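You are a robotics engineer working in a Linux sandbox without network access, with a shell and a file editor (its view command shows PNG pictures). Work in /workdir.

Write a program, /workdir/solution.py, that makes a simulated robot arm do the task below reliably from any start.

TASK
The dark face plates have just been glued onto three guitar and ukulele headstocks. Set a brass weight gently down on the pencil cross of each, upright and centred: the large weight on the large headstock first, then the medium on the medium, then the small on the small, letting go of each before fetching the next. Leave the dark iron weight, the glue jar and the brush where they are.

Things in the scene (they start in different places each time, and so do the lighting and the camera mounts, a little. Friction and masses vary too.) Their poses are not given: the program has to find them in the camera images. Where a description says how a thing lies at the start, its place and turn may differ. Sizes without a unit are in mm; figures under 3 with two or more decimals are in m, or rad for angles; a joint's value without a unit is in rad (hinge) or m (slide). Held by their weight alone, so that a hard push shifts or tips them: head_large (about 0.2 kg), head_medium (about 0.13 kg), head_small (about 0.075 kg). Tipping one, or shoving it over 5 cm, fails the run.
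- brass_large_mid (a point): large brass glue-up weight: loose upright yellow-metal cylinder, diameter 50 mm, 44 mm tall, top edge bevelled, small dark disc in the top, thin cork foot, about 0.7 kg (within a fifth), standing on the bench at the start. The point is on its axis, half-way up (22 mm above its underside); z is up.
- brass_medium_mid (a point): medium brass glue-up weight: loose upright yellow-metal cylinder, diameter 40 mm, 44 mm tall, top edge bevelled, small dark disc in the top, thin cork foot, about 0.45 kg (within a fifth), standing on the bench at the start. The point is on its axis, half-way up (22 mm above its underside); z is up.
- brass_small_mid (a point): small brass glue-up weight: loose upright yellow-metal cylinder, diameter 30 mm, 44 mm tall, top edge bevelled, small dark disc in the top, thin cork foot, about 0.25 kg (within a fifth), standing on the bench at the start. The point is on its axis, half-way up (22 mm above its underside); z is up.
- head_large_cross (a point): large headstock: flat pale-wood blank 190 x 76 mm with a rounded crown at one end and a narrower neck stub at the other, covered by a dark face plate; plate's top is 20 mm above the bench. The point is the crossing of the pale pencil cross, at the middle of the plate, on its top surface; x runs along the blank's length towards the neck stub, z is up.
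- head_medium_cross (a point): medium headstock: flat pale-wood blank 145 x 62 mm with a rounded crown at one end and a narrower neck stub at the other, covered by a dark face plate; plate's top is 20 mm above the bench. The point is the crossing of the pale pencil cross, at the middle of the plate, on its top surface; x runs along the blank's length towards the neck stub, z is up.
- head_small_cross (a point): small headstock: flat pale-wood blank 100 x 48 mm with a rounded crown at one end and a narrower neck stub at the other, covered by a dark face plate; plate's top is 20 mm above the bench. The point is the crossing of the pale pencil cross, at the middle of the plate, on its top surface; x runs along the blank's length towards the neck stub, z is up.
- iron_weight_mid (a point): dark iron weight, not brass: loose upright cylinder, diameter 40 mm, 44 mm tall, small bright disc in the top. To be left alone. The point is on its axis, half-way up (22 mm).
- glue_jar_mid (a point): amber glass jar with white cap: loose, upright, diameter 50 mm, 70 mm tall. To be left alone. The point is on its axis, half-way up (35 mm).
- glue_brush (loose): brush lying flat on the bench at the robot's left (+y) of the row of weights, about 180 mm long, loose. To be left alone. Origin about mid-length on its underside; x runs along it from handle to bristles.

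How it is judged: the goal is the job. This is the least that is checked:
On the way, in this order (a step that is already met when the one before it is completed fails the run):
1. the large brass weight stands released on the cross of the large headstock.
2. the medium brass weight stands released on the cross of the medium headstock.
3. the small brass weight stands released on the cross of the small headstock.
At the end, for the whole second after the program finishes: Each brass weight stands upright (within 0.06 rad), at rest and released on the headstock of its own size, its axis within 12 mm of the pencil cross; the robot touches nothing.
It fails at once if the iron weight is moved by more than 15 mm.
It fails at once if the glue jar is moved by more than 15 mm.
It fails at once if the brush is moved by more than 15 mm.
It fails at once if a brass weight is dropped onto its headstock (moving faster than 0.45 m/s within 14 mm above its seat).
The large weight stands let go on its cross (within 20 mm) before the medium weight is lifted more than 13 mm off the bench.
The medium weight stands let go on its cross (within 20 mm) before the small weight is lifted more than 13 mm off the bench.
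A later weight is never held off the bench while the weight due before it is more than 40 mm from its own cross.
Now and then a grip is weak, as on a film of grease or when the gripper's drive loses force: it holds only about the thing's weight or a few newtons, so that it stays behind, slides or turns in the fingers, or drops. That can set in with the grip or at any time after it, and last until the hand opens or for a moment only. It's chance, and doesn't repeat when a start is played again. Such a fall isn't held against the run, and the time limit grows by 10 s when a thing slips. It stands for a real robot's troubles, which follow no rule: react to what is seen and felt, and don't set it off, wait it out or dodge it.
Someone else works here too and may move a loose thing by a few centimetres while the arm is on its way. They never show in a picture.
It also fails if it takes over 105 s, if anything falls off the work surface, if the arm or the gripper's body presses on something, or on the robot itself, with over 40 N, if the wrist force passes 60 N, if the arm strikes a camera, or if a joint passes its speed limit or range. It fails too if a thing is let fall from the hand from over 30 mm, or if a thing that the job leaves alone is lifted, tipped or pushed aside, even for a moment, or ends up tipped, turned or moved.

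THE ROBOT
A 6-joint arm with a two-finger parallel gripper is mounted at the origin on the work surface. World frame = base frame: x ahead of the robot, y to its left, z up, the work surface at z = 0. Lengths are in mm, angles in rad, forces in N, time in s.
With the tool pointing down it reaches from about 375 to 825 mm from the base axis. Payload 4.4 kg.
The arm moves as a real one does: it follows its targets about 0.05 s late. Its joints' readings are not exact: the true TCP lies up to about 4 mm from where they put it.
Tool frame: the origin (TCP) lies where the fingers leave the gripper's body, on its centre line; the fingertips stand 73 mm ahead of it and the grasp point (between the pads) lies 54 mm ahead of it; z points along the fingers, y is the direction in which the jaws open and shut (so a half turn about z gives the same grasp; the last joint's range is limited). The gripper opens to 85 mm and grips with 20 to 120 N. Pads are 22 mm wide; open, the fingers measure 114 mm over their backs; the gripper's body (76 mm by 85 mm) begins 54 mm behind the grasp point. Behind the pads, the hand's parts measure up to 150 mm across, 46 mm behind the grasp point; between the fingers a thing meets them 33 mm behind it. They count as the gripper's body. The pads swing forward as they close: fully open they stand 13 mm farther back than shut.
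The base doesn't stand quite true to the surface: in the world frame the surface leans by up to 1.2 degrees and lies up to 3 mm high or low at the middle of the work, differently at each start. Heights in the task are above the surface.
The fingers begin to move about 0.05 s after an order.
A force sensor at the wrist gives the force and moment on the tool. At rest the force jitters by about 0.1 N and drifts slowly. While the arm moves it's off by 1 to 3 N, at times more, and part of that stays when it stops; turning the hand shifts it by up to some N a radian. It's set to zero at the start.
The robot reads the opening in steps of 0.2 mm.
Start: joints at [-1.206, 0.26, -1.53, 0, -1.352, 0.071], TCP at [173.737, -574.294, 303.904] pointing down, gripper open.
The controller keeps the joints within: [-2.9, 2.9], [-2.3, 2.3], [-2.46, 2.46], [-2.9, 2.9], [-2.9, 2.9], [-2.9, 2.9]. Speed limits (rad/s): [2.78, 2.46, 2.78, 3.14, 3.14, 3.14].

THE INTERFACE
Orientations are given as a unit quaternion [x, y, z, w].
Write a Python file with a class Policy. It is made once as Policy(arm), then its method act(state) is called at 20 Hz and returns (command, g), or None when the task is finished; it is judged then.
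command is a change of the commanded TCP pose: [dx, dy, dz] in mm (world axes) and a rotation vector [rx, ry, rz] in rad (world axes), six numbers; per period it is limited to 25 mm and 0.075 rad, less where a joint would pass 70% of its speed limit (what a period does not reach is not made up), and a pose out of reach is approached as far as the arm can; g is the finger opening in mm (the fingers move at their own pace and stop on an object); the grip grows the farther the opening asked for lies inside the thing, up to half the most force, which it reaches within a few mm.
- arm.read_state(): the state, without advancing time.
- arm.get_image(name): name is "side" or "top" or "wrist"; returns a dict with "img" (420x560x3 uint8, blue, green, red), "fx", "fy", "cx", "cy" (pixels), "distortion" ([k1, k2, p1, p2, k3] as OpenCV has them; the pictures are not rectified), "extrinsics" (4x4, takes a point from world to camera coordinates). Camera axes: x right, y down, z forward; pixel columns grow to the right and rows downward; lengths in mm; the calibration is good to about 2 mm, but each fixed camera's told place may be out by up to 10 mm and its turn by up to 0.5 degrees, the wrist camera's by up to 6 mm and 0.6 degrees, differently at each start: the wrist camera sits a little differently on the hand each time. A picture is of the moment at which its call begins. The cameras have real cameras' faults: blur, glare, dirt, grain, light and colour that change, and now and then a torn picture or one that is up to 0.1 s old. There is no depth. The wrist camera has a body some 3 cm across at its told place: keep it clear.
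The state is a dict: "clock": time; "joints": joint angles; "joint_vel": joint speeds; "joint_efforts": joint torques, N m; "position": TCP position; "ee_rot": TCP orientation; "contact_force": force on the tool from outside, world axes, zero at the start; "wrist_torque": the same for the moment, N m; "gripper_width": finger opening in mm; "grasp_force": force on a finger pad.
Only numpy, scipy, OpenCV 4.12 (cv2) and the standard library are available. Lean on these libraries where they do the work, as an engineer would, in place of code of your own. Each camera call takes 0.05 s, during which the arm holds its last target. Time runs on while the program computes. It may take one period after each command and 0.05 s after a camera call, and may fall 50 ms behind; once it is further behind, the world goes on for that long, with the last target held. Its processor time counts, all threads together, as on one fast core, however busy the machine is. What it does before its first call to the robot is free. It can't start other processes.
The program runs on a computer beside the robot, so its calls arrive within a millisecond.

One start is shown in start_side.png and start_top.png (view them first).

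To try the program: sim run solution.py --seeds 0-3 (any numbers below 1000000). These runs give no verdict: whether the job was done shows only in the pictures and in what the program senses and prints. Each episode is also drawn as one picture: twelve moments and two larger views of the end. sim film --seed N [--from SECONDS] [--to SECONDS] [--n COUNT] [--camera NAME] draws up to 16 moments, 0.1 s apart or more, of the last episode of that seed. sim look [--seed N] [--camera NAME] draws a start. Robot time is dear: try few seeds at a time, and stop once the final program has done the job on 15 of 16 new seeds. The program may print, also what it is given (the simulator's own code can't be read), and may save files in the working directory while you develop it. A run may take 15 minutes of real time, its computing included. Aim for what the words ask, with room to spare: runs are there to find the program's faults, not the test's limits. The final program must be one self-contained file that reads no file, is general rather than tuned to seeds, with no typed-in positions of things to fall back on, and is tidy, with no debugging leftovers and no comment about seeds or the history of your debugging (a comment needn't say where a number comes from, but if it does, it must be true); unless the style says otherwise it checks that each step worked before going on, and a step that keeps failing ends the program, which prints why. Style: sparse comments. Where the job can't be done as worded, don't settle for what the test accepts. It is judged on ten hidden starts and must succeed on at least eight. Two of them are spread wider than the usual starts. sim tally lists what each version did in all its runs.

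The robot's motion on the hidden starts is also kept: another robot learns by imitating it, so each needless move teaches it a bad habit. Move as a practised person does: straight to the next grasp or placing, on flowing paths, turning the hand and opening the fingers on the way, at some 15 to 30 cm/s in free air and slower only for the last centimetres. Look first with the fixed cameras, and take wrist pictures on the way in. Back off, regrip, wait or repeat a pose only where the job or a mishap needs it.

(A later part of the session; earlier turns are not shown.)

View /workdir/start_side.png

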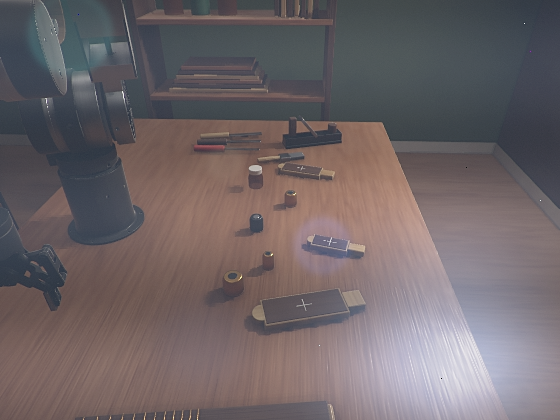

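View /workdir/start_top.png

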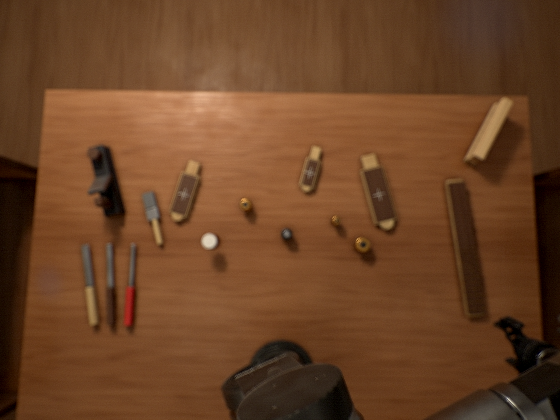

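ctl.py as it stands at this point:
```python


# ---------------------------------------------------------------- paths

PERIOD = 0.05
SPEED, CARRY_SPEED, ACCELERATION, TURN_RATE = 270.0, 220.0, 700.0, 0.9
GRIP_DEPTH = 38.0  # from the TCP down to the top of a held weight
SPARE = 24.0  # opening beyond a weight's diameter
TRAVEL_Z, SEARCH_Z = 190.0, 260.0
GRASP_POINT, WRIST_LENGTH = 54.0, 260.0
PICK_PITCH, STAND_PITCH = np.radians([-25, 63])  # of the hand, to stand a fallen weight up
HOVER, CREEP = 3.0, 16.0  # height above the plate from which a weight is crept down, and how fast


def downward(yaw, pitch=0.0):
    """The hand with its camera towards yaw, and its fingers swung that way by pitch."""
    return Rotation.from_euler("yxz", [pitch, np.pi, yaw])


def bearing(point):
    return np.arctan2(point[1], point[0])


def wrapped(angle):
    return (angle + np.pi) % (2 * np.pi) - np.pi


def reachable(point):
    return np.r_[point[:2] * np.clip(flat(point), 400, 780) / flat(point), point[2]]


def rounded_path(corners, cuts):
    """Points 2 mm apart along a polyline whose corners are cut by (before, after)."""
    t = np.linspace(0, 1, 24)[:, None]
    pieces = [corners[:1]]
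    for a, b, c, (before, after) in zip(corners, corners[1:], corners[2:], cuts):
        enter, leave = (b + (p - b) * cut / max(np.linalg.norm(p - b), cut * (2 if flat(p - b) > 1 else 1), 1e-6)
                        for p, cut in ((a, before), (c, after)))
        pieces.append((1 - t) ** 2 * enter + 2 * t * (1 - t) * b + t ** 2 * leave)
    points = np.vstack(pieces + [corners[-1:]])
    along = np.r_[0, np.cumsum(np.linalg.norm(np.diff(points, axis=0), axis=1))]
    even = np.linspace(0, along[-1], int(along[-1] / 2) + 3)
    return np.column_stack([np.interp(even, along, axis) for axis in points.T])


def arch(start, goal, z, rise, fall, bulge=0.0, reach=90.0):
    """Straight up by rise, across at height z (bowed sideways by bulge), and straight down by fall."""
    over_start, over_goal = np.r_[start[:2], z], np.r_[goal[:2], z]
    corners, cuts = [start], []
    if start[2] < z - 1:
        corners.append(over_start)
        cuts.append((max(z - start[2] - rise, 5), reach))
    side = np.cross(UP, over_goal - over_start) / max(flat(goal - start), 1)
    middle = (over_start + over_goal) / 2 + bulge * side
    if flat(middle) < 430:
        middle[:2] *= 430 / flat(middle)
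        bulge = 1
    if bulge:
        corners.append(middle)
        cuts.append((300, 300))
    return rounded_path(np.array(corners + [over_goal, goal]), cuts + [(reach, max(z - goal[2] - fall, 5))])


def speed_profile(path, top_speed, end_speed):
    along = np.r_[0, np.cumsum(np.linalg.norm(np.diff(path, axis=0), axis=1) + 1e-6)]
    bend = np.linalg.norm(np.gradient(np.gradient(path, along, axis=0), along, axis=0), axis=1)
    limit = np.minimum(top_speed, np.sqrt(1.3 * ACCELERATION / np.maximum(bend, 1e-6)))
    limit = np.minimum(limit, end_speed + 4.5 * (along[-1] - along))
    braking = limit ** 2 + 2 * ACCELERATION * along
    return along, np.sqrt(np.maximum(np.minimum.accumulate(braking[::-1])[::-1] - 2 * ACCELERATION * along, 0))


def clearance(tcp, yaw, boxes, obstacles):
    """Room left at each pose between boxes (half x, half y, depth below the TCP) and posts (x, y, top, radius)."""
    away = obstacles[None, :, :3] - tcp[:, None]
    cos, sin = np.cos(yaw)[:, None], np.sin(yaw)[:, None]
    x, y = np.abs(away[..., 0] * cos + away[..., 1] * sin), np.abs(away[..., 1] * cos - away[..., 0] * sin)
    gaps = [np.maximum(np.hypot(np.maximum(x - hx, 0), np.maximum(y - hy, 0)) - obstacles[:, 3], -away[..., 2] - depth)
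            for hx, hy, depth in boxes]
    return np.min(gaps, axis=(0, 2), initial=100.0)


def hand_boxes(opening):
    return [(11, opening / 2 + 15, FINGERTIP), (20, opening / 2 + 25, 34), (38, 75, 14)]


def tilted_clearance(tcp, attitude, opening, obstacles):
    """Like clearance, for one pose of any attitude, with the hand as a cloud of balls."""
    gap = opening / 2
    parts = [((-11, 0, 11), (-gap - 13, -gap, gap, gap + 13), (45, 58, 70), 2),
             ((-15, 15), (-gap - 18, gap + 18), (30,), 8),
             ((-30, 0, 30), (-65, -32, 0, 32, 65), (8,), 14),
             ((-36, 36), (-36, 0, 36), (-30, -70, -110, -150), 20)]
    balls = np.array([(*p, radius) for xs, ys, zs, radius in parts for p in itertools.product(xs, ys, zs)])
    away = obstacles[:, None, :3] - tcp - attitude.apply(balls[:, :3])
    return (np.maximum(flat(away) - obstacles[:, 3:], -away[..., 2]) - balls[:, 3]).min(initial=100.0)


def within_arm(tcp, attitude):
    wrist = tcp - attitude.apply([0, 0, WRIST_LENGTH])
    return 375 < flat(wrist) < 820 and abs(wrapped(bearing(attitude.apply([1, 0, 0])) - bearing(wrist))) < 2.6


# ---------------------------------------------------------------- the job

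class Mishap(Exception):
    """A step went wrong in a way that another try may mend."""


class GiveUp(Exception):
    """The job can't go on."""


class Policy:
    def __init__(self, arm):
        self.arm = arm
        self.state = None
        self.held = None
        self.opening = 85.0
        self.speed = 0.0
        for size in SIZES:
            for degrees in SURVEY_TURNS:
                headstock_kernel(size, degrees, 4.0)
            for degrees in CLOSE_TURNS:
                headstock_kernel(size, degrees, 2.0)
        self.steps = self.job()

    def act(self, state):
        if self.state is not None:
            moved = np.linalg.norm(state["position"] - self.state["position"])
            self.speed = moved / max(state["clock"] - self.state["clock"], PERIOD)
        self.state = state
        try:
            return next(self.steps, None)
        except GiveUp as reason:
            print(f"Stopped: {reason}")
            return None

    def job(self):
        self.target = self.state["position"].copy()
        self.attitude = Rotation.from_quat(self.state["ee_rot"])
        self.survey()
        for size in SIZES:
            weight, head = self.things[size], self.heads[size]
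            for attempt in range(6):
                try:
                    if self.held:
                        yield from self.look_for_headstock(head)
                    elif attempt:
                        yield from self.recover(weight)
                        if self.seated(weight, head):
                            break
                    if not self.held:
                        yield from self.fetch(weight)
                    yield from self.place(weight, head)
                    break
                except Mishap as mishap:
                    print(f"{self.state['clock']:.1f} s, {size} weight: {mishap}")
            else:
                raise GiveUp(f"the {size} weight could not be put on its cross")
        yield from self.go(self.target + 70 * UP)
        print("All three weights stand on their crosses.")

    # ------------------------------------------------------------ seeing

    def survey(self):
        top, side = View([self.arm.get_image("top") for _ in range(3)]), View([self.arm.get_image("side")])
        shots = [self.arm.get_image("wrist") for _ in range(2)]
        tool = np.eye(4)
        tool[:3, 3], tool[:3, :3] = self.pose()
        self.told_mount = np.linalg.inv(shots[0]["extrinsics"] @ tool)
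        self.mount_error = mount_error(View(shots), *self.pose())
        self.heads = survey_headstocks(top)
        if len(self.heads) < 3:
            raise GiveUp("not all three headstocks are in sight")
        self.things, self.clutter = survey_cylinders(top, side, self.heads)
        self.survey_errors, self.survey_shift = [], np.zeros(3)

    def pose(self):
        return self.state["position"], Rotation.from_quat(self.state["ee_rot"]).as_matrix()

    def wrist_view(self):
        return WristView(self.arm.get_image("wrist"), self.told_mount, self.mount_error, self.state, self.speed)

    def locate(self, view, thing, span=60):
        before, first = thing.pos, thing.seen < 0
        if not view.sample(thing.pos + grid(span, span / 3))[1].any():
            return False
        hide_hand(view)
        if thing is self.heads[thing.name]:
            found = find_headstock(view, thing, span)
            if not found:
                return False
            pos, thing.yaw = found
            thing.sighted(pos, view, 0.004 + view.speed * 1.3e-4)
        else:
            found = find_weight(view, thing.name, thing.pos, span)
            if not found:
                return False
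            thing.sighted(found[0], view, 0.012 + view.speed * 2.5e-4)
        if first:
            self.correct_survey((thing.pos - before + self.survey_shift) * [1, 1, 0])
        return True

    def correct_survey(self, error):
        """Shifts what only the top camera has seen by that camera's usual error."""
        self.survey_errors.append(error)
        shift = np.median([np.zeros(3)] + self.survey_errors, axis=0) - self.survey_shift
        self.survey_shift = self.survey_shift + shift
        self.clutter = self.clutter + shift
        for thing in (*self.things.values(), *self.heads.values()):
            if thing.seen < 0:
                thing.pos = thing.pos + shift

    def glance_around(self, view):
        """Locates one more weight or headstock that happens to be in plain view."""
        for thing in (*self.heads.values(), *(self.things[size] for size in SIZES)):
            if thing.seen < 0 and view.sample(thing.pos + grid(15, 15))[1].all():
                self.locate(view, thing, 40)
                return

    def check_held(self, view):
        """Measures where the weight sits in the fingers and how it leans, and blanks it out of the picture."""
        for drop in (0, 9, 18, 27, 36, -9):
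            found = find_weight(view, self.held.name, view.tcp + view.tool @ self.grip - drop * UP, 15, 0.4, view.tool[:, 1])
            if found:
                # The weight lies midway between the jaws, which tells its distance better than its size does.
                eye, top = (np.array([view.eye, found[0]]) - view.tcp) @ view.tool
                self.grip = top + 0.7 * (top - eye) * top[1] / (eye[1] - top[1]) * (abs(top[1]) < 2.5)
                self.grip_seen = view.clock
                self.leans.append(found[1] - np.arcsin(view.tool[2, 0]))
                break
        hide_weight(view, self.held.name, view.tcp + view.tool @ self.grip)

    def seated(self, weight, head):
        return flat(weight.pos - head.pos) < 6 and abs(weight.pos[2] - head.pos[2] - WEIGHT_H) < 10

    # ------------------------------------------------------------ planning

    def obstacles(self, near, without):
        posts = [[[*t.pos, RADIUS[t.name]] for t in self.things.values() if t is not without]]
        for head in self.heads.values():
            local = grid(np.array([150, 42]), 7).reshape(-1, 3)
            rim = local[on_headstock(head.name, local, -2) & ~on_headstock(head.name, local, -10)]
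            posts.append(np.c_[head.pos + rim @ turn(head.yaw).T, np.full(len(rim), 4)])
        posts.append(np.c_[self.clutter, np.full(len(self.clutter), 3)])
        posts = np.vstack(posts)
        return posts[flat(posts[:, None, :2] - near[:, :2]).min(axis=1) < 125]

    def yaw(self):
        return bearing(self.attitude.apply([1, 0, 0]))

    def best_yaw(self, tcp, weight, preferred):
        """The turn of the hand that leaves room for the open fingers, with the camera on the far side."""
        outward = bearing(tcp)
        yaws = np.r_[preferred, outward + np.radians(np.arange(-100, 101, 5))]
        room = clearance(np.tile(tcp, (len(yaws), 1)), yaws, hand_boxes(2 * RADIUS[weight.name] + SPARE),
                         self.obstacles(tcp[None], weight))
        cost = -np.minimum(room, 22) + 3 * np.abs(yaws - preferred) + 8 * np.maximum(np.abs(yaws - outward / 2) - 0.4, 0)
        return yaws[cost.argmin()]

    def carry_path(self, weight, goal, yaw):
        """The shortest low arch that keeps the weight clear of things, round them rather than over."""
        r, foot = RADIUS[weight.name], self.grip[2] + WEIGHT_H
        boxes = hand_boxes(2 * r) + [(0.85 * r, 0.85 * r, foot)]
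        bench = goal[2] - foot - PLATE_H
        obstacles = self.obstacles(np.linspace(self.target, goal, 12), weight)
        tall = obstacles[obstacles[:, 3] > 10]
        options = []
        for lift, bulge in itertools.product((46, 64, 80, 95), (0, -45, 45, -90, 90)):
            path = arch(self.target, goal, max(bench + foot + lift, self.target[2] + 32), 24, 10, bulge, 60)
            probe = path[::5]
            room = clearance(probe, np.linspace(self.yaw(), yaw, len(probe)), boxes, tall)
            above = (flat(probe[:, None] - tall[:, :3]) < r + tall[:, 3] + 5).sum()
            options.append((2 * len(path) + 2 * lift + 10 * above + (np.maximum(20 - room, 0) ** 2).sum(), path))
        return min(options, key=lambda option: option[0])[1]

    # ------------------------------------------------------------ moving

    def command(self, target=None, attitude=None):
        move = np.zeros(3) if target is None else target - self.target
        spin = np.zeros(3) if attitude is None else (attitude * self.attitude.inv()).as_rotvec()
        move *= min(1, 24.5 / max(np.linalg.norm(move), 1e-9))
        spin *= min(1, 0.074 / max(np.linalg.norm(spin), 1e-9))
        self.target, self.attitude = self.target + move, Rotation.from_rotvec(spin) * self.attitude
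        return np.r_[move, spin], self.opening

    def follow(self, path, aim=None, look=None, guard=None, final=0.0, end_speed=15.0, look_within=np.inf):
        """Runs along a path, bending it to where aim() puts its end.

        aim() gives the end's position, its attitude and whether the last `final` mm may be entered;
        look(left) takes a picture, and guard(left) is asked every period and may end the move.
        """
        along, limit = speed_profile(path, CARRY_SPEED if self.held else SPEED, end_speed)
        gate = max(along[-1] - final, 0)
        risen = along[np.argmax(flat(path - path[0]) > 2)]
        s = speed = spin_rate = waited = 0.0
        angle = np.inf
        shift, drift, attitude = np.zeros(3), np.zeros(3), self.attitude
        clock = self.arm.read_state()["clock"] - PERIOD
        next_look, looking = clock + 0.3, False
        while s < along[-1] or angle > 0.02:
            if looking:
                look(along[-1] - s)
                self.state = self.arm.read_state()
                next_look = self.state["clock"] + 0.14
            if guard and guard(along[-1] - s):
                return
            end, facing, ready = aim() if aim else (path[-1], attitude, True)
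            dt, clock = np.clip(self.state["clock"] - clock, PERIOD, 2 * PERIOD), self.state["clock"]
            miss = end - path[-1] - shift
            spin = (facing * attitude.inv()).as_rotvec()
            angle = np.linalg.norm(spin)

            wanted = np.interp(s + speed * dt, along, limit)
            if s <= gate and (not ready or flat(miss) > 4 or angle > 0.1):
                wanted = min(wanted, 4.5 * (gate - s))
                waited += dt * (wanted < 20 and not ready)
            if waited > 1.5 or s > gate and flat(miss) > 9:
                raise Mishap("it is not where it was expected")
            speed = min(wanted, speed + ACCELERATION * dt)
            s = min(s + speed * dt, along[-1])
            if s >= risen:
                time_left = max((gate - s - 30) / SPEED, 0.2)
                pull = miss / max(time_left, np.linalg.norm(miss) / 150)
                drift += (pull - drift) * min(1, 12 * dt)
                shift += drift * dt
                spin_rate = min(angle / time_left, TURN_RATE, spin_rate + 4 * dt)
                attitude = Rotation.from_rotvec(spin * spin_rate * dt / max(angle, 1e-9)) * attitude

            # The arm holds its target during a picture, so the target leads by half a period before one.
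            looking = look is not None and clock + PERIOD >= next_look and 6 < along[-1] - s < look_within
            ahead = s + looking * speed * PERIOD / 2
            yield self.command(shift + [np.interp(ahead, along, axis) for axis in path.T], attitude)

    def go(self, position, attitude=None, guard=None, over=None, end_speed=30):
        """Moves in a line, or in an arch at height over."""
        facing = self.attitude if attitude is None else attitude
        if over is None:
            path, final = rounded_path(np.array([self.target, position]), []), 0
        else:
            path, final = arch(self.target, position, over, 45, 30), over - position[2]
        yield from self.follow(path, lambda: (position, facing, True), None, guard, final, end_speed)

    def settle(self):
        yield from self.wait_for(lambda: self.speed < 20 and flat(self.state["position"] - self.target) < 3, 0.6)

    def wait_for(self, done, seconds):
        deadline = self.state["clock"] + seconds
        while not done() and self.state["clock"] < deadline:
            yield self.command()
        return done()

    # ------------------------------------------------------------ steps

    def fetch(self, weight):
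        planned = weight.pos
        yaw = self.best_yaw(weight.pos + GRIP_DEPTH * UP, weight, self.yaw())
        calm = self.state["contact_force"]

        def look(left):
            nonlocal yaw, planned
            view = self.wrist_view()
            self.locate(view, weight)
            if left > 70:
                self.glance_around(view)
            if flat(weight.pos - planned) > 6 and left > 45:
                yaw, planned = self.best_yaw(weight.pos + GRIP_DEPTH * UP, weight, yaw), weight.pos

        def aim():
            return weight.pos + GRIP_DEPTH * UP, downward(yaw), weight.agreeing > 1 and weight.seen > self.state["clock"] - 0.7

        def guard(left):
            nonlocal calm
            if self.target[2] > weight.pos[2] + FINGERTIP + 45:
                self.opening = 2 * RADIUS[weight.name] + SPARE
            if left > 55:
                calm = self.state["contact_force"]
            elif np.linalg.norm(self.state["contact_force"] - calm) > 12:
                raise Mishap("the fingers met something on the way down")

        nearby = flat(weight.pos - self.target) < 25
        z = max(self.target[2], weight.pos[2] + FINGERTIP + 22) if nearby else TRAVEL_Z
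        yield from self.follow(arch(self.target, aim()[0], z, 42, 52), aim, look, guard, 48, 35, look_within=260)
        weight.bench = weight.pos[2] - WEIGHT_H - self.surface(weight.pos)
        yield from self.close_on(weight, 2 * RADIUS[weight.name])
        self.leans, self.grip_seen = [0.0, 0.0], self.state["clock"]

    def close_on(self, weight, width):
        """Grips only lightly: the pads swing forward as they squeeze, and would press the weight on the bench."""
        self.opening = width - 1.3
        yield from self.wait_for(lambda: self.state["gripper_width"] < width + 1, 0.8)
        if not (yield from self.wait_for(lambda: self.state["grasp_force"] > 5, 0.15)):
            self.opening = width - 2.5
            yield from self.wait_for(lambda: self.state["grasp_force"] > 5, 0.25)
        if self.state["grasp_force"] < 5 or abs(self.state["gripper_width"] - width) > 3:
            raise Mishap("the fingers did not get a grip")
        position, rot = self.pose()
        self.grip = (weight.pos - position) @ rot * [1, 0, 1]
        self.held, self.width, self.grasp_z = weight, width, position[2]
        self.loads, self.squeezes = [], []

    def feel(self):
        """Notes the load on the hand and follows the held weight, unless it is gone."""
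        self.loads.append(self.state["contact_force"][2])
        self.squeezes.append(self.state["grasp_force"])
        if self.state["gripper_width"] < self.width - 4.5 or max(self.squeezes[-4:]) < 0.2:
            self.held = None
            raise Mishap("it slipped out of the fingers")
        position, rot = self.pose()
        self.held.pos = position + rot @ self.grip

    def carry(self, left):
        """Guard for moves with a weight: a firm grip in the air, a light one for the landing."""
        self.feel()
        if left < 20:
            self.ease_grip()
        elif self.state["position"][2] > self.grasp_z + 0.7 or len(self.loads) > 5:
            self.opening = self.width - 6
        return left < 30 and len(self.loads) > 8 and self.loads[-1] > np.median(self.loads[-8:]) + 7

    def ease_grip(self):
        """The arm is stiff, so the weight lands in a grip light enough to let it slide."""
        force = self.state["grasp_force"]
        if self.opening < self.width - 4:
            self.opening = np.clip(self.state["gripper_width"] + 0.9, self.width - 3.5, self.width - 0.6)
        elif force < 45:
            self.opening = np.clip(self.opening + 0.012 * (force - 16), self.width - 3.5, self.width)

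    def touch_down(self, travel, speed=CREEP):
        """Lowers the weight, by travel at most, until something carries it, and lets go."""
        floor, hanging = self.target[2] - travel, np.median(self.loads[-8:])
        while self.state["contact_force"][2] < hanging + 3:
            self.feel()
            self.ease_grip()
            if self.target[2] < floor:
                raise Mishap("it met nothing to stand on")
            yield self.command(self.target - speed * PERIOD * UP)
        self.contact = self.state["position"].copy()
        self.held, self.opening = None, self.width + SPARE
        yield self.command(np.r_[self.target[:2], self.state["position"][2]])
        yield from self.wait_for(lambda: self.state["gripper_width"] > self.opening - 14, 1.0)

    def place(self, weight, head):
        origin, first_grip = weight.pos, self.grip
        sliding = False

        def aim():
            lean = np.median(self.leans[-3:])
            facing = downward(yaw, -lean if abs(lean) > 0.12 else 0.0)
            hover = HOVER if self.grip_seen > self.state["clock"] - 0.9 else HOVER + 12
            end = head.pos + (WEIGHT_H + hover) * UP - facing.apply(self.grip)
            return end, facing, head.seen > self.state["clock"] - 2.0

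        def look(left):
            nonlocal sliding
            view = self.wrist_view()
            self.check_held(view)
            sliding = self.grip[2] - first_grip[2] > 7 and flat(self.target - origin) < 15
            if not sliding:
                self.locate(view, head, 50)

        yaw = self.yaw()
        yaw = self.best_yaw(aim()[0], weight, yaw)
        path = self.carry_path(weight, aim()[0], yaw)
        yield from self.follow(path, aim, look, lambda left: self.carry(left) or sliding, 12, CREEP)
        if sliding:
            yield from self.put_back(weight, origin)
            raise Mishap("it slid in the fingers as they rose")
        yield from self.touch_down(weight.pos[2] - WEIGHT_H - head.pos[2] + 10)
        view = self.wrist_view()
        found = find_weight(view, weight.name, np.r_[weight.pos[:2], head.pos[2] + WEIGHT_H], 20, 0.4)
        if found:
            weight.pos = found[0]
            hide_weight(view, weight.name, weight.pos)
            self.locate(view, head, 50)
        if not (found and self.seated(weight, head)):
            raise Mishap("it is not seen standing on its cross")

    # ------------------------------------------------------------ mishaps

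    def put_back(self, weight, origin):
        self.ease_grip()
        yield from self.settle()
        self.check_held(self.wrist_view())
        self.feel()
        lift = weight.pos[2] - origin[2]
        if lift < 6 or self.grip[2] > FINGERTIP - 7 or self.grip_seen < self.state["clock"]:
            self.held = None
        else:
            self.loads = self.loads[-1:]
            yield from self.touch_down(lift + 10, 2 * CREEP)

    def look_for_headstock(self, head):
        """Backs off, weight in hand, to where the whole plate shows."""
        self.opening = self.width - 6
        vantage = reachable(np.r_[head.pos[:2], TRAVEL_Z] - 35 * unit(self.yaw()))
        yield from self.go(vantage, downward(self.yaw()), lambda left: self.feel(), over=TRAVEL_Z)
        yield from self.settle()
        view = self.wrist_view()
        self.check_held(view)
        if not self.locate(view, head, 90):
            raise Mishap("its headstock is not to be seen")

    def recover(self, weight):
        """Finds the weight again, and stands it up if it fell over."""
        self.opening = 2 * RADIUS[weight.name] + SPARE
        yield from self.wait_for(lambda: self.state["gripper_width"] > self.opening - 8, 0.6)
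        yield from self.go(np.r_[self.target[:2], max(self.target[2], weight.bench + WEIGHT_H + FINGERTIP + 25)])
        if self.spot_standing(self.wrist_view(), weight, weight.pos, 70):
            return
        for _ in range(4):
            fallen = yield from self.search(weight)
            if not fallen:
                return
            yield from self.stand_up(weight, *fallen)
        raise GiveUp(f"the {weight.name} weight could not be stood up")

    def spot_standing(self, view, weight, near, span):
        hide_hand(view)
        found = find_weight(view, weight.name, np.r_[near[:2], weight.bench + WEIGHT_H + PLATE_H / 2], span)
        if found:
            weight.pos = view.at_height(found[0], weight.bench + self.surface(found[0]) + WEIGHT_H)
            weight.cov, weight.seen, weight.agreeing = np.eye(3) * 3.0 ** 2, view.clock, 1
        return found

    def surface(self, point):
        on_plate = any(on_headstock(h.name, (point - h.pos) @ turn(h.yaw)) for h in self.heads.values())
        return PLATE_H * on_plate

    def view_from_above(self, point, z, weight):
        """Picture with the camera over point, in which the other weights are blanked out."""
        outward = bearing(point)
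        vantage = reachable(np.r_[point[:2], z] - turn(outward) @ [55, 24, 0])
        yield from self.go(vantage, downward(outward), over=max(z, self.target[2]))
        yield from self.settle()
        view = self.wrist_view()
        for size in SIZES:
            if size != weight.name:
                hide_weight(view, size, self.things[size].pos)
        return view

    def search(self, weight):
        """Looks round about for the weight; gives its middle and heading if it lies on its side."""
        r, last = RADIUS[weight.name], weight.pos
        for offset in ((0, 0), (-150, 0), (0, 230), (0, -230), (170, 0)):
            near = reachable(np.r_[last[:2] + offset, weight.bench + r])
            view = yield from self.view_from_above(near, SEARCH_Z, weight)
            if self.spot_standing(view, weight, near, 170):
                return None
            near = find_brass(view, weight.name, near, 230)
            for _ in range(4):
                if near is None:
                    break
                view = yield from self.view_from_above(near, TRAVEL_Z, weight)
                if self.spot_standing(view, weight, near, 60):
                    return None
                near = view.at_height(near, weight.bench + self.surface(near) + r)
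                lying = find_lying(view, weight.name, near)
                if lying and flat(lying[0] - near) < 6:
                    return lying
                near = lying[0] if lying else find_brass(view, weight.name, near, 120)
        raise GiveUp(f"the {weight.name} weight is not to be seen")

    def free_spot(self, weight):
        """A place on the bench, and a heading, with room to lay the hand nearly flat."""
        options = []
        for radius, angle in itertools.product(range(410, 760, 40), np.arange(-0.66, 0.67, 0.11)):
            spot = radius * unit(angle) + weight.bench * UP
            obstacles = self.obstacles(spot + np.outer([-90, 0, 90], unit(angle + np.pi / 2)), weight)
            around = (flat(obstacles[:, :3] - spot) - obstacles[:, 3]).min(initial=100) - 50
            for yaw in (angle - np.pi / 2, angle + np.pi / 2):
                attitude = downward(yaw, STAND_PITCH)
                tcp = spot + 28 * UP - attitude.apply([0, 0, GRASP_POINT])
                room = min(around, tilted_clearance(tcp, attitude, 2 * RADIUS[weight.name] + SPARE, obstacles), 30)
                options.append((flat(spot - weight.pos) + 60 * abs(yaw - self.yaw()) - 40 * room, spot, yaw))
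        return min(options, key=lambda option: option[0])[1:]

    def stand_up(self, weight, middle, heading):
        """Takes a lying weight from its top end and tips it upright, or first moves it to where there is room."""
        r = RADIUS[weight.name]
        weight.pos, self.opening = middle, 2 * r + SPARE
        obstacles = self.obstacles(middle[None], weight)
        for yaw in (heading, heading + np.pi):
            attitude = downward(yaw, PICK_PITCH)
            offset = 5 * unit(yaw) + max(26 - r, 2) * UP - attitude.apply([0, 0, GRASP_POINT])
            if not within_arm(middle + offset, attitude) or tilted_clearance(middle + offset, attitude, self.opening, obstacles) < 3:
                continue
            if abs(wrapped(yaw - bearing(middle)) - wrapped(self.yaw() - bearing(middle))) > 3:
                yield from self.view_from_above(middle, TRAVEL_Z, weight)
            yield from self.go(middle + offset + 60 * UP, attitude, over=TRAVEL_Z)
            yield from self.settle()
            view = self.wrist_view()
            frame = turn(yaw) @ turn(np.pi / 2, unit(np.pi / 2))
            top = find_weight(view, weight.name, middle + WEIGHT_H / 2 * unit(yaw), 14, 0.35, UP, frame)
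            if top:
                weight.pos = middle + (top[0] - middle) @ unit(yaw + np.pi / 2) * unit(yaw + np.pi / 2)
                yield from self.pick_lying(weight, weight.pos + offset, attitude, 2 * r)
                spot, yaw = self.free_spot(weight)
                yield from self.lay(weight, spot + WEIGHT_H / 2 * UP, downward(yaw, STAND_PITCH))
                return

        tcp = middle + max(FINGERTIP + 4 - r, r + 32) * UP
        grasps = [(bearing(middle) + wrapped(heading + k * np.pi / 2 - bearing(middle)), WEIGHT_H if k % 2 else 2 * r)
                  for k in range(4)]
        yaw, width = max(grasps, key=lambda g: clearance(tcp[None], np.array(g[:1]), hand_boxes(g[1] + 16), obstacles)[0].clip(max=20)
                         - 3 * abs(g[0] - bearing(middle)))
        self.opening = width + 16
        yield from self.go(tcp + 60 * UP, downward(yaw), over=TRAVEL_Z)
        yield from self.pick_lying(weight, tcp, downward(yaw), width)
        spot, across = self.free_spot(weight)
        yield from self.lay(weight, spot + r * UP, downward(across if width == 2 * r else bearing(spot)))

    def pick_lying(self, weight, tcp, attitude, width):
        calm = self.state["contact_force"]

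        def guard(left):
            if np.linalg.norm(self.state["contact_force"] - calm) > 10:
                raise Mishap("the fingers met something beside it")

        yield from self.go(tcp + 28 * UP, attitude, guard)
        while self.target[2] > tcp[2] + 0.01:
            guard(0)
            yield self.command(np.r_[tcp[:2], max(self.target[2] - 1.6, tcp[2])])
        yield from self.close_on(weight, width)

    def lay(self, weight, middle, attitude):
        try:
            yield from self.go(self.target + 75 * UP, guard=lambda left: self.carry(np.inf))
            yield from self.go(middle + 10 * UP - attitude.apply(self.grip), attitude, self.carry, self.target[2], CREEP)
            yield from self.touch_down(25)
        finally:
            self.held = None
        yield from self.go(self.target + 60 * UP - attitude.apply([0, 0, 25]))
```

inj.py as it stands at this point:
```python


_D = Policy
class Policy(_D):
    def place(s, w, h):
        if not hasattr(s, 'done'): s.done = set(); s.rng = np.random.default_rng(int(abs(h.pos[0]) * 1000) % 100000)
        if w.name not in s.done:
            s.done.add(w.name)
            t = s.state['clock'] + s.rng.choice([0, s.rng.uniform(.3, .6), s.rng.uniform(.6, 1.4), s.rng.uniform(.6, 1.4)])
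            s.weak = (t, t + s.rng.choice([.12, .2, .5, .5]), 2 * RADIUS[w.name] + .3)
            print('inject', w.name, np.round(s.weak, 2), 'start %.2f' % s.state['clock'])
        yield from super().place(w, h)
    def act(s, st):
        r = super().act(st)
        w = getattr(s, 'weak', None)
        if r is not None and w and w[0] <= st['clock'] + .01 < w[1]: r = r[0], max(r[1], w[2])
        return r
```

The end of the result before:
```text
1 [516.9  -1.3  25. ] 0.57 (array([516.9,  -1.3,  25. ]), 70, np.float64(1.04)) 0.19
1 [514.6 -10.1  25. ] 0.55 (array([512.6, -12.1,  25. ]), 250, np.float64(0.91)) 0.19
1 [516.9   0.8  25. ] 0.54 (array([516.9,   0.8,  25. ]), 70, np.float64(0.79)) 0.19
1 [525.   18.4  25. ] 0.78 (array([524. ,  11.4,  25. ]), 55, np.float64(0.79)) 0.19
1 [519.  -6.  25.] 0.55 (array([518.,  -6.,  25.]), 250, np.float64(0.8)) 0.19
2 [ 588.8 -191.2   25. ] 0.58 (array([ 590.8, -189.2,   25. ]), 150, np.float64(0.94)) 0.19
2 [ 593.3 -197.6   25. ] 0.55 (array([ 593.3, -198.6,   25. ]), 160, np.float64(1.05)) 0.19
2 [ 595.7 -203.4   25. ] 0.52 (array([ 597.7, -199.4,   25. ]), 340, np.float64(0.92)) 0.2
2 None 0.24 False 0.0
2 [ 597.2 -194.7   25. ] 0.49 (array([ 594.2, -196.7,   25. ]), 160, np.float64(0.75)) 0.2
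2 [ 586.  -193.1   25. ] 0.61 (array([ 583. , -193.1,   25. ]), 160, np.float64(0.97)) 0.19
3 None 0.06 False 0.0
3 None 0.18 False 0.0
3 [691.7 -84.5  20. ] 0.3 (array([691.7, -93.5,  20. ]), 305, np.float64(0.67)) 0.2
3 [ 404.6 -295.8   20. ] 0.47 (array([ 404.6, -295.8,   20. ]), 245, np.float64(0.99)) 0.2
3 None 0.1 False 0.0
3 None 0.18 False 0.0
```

```bash
cd /workdir; python3 - <<'E'
s=open('ctl.py').read()
s=s.replace('''        try:
            yield from self.go(self.target + 75 * UP, guard=lambda left: self.carry(np.inf))
            yield from self.go(middle + 10 * UP - attitude.apply(self.grip), attitude, self.carry, self.target[2], CREEP)
            yield from self.touch_down(25)
        finally:
            self.held = None
''','''        tcp = middle + 10 * UP - attitude.apply(self.grip)
        yield from self.go(tcp, attitude, self.carry, over=TRAVEL_Z - 20, end_speed=CREEP)
        yield from self.touch_down(25)
''')
open('ctl.py','w').write(s)
s=open('dev.py').read()
s=s.replace("    def act(s, st):","""    def stand_up(s, w, m, h):
        print('%.1f lying' % s.state['clock'], m, round(np.degrees(h)), find_lying.dbg[0])
        yield from super().stand_up(w, m, h)
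    def pick_lying(s, w, tcp, att, width):
        print('%.1f pick' % s.state['clock'], tcp, np.degrees(att.as_euler('yxz')), width, find_weight.dbg)
        yield from super().pick_lying(w, tcp, att, width)
    def lay(s, w, m, att):
        print('%.1f lay' % s.state['clock'], m)
        yield from super().lay(w, m, att)
    def act(s, st):""")
open('dev.py','w').write(s)
E
cat vis.py ctl.py dev.py inj.py > try.py; sim run try.py --seeds 14-19 | grep -v drawn
```

```text
seed 14: ran (26.56 s, 0.41 s of it while the program computed)
  peaks (forces smoothed over 0.04 s; joint_speed as a share of its limit): {'wrist_N': 28.2, 'joint_speed': 0.39}
  printed:
    log 32323 mount [ 2.2 -1.2  0.5]
    inject large [ 5.8  5.9 50.3] start 4.71
    7.1 large off [ 0.3 -0.7 43.7] grip [ 0.9 -0.  47.4] contact-expected -0.3 head z 19.5 yaw -0.12 lean 0.03
    inject medium [ 9.8 10.  40.3] start 9.41
    10.1 s, medium weight: it slipped out of the fingers
    17.0 medium off [ 0.5  0.5 43.8] grip [ 0.1 -0.1 39.5] contact-expected -0.7 head z 24.5 yaw 0.28 lean 0.02
    inject small [19.2 19.7 30.3] start 19.16
    19.7 s, small weight: it slid in the fingers as they rose
    24.5 small off [ 0.4  0.1 41.7] grip [-1.7  0.1 43.6] contact-expected -2.9 head z 24.4 yaw 0.19 lean 0.05
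    All three weights stand on their crosses.
seed 15: stopped at 62.41 s: the program stopped with an error, or used up its computing time (62.41 s, 0.96 s of it while the program computed)
  peaks (forces smoothed over 0.04 s; joint_speed as a share of its limit): {'wrist_N': 36.57, 'joint_speed': 0.47}
  printed:
    log 5549 mount [-1.2  5.8  3.2]
    Traceback (most recent call last):
      File "/workdir/try.py", line 1165, in act
        r = super().act(st)
      File "/workdir/try.py", line 1151, in act
        pickle.dump(dict(log=s.log, ev=s.ev, shots=s.shots), s.fh); s.fh.flush(); s.log = []; s.ev = []; s.shots = []
        ~~~~~~~~~~~^^^^^^^^^^^^^^^^^^^^^^^^^^^^^^^^^^^^^^^^^^^^^^^
    OSError: [Errno 27] File too large
    inject large [ 4.5  4.7 50.3] start 3.73
    4.9 s, large weight: it slipped out of the fingers
    9.4 large off [-0.6 -0.3 46.3] grip [ 1.8  0.1 38.3] contact-expected 2.7 head z 19.8 yaw 0.35 lean 0.01
    inject medium [12.7 13.2 40.3] start 11.78
    13.1 s, medium weight: it slipped out of the fingers
    15.6 lying [485.9   3.9  23.1] 280 1.0662663817610611
    16.8 pick [485.9   3.9  80.1] [ 180.    0. -170.] 44.0 []
    18.4 lay [410.   -0.   23.1]
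    24.5 lying [411.3  -1.1  23.1] 270 1.072282155066769
    27.2 pick [411.7 -28.9  78. ] [155.   0.  90.] 40.0 [0.35, (np.float64(1.0), np.float64(-5.7), np.float64(-0.01))]
    28.9 lay [400.1 -89.5  25.1]
    41.6 medium off [ 0.5 -0.7 43.4] grip [ 0.9  0.1 40. ] contact-expected 0.9 head z 15.7 yaw -0.23 lean 0.02
    inject small [44.9 45.4 30.3] start 44.15
    45.3 s, small weight: it slipped out of the fingers
    48.0 lying [565.2 212.   14.4] 85 1.0967895447306353
    50.2 pick [568.5 239.6  74.3] [155.   0. -95.] 30.0 [0.35, (np.float64(0.9), np.float64(5.6), np.float64(0.02))]
    51.9 lay [407.5  45.   21.4]
seed 16: ran (90.08 s, 1.18 s of it while the program computed)
  peaks (forces smoothed over 0.04 s; joint_speed as a share of its limit): {'wrist_N': 41.76, 'joint_speed': 0.34}; upsets: ['brass_large was moved 20 mm at 1.8 s']
  printed:
    log 56574 mount [3.  1.2 2.8]
    inject large [ 4.2  4.3 50.3] start 3.52
    7.7 large off [ 2.6 -0.  46. ] grip [ 1.1 -0.1 42.6] contact-expected 0.3 head z 20.4 yaw -0.11 lean -0.02
    inject medium [10.9 11.4 40.3] start 10.12
    11.3 s, medium weight: it slipped out of the fingers
    15.8 medium off [ 1.1 -0.  45.5] grip [-1.1 -0.  41.8] contact-expected -0.4 head z 22.6 yaw -0.02 lean 0.02
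    inject small [19.2 19.7 30.3] start 18.62
    19.5 s, small weight: it slipped out of the fingers
    22.6 lying [461.5  70.   19.3] 280 1.07054755987599
    28.2 pick [461.5  70.   81.3] [-180.    0. -170.] 44.0 []
    29.8 lay [425.7 145.8  19.3]
    35.9 lying [425.9 145.8  19.3] 285 1.0202802913283329
    46.7 pick [425.9 145.8  81.3] [ 180.    0. -165.] 44.0 []
    48.4 lay [425.7 145.8  19.3]
    54.4 lying [426.  144.4  19.3] 290 1.017300511671674
    65.2 pick [426.  144.4  81.3] [ 180.    0. -160.] 44.0 []
    66.8 lay [425.7 145.8  19.3]
    72.9 lying [425.9 145.7  19.3] 285 1.0104259392360884
    83.7 pick [425.9 145.7  81.3] [ 180.    0. -165.] 44.0 []
    85.3 lay [425.7 145.8  19.3]
    Stopped: the small weight could not be stood up
seed 17: ran (73.38 s, 1.18 s of it while the program computed)
  peaks (forces smoothed over 0.04 s; joint_speed as a share of its limit): {'wrist_N': 22.78, 'joint_speed': 0.63}
  printed:
    log 52161 mount [-3.2  1.2  3. ]
    inject large [ 4.9  5.1 50.3] start 3.50
    5.3 large off [ 2.  -2.6 45.5] grip [ 3.   0.1 55.1] contact-expected -0.7 head z 21.9 yaw -0.44 lean -0.03
    inject medium [10.  10.5 40.3] start 8.75
    10.8 medium off [-0.4 -1.1 42.3] grip [ 0.8  0.1 52. ] contact-expected 1.7 head z 29.7 yaw -0.09 lean 0.05
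    inject small [13.7 14.2 30.3] start 13.30
    14.1 s, small weight: it slipped out of the fingers
    16.9 lying [476.4 -13.1  19.1] 250 1.090298343091225
    18.2 pick [476.4 -13.1  81.1] [-180.    0.  160.] 44.0 []
    19.9 lay [349.5 214.3  19.1]
    26.4 lying [349.5 211.1  19.1] 300 1.091541570337583
    30.7 pick [349.5 211.1  81.1] [180.   0. -60.] 30.0 []
    32.4 lay [349.5 214.3  19.1]
    43.0 lying [350.3 210.8  19.1] 120 1.082221156957122
    47.2 pick [350.3 210.8  81.1] [180.   0. -60.] 30.0 []
    48.9 lay [349.5 214.3  19.1]
    59.5 lying [349.3 210.8  19.1] 300 1.0932537249001415
    63.8 pick [349.3 210.8  81.1] [180.   0. -60.] 30.0 []
    65.4 lay [349.5 214.3  19.1]
    Stopped: the small weight could not be stood up
seed 18: ran (54.13 s, 1.03 s of it while the program computed)
  peaks (forces smoothed over 0.04 s; joint_speed as a share of its limit): {'wrist_N': 39.41, 'joint_speed': 0.6}; upsets: ['brass_large was moved 35 mm at 3.0 s']
  printed:
    log 46292 mount [ 3.5 -0.8  3.2]
    inject large [ 6.   6.1 50.3] start 4.62
    6.3 s, large weight: it slipped out of the fingers
    10.1 large off [ 1.9  0.1 41.6] grip [ 0.3 -0.1 39.5] contact-expected -2.2 head z 27.6 yaw -0.52 lean 0.04
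    inject medium [13.6 14.1 40.3] start 13.62
    14.1 s, medium weight: it slipped out of the fingers
    18.0 medium off [-0.4 -0.3 41.4] grip [-0.4 -0.  39.5] contact-expected -2.3 head z 28.7 yaw -0.09 lean 0.03
    inject small [21.2 21.7 30.3] start 20.87
    21.6 s, small weight: it slipped out of the fingers
    25.0 lying [562.4 -27.1  17.5] 65 0.8457356997963899
    26.4 pick [562.4 -27.1  79.5] [-180.    0.  155.] 44.0 []
    28.0 lay [ 624.3 -293.9   17.5]
    34.8 lying [ 623.5 -295.2   17.5] 65 0.8800344240745289
    37.5 pick [ 636.1 -270.4   77.5] [ 155.    0. -115.] 30.0 [0.39, (np.float64(0.925), np.float64(6.1), np.float64(0.0))]
    39.2 lay [ 624.3 -293.9   24.5]
    52.0 small off [ 1.5 -0.3 42. ] grip [ 0.4  0.  38.2] contact-expected -3.0 head z 29.6 yaw -0.37 lean -0.01
    All three weights stand on their crosses.
seed 19: ran (29.52 s, 0.42 s of it while the program computed)
  peaks (forces smoothed over 0.04 s; joint_speed as a share of its limit): {'wrist_N': 35.01, 'joint_speed': 0.43}
  printed:
    log 60226 mount [ 1.8  3.2 -0.8]
    inject large [ 6.   6.2 50.3] start 5.22
    6.4 s, large weight: it slipped out of the fingers
    10.7 large off [ 0.4 -0.6 43.9] grip [-0.1 -0.  39.6] contact-expected -0.1 head z 22.9 yaw 0.04 lean 0.04
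    inject medium [13.4 13.9 40.3] start 13.42
    13.9 s, medium weight: it slipped out of the fingers
    18.7 medium off [ 1.2 -0.7 43.5] grip [ 0.1 -0.  39.4] contact-expected -1.3 head z 21.2 yaw 0.04 lean 0.01
    inject small [22.9 23.1 30.3] start 22.12
    23.3 s, small weight: it slipped out of the fingers
    27.4 small off [ 1.5  0.2 43.9] grip [-0.1 -0.1 39. ] contact-expected 0.1 head z 26.6 yaw 0.33 lean 0.05
    All three weights stand on their crosses.
6 run
```

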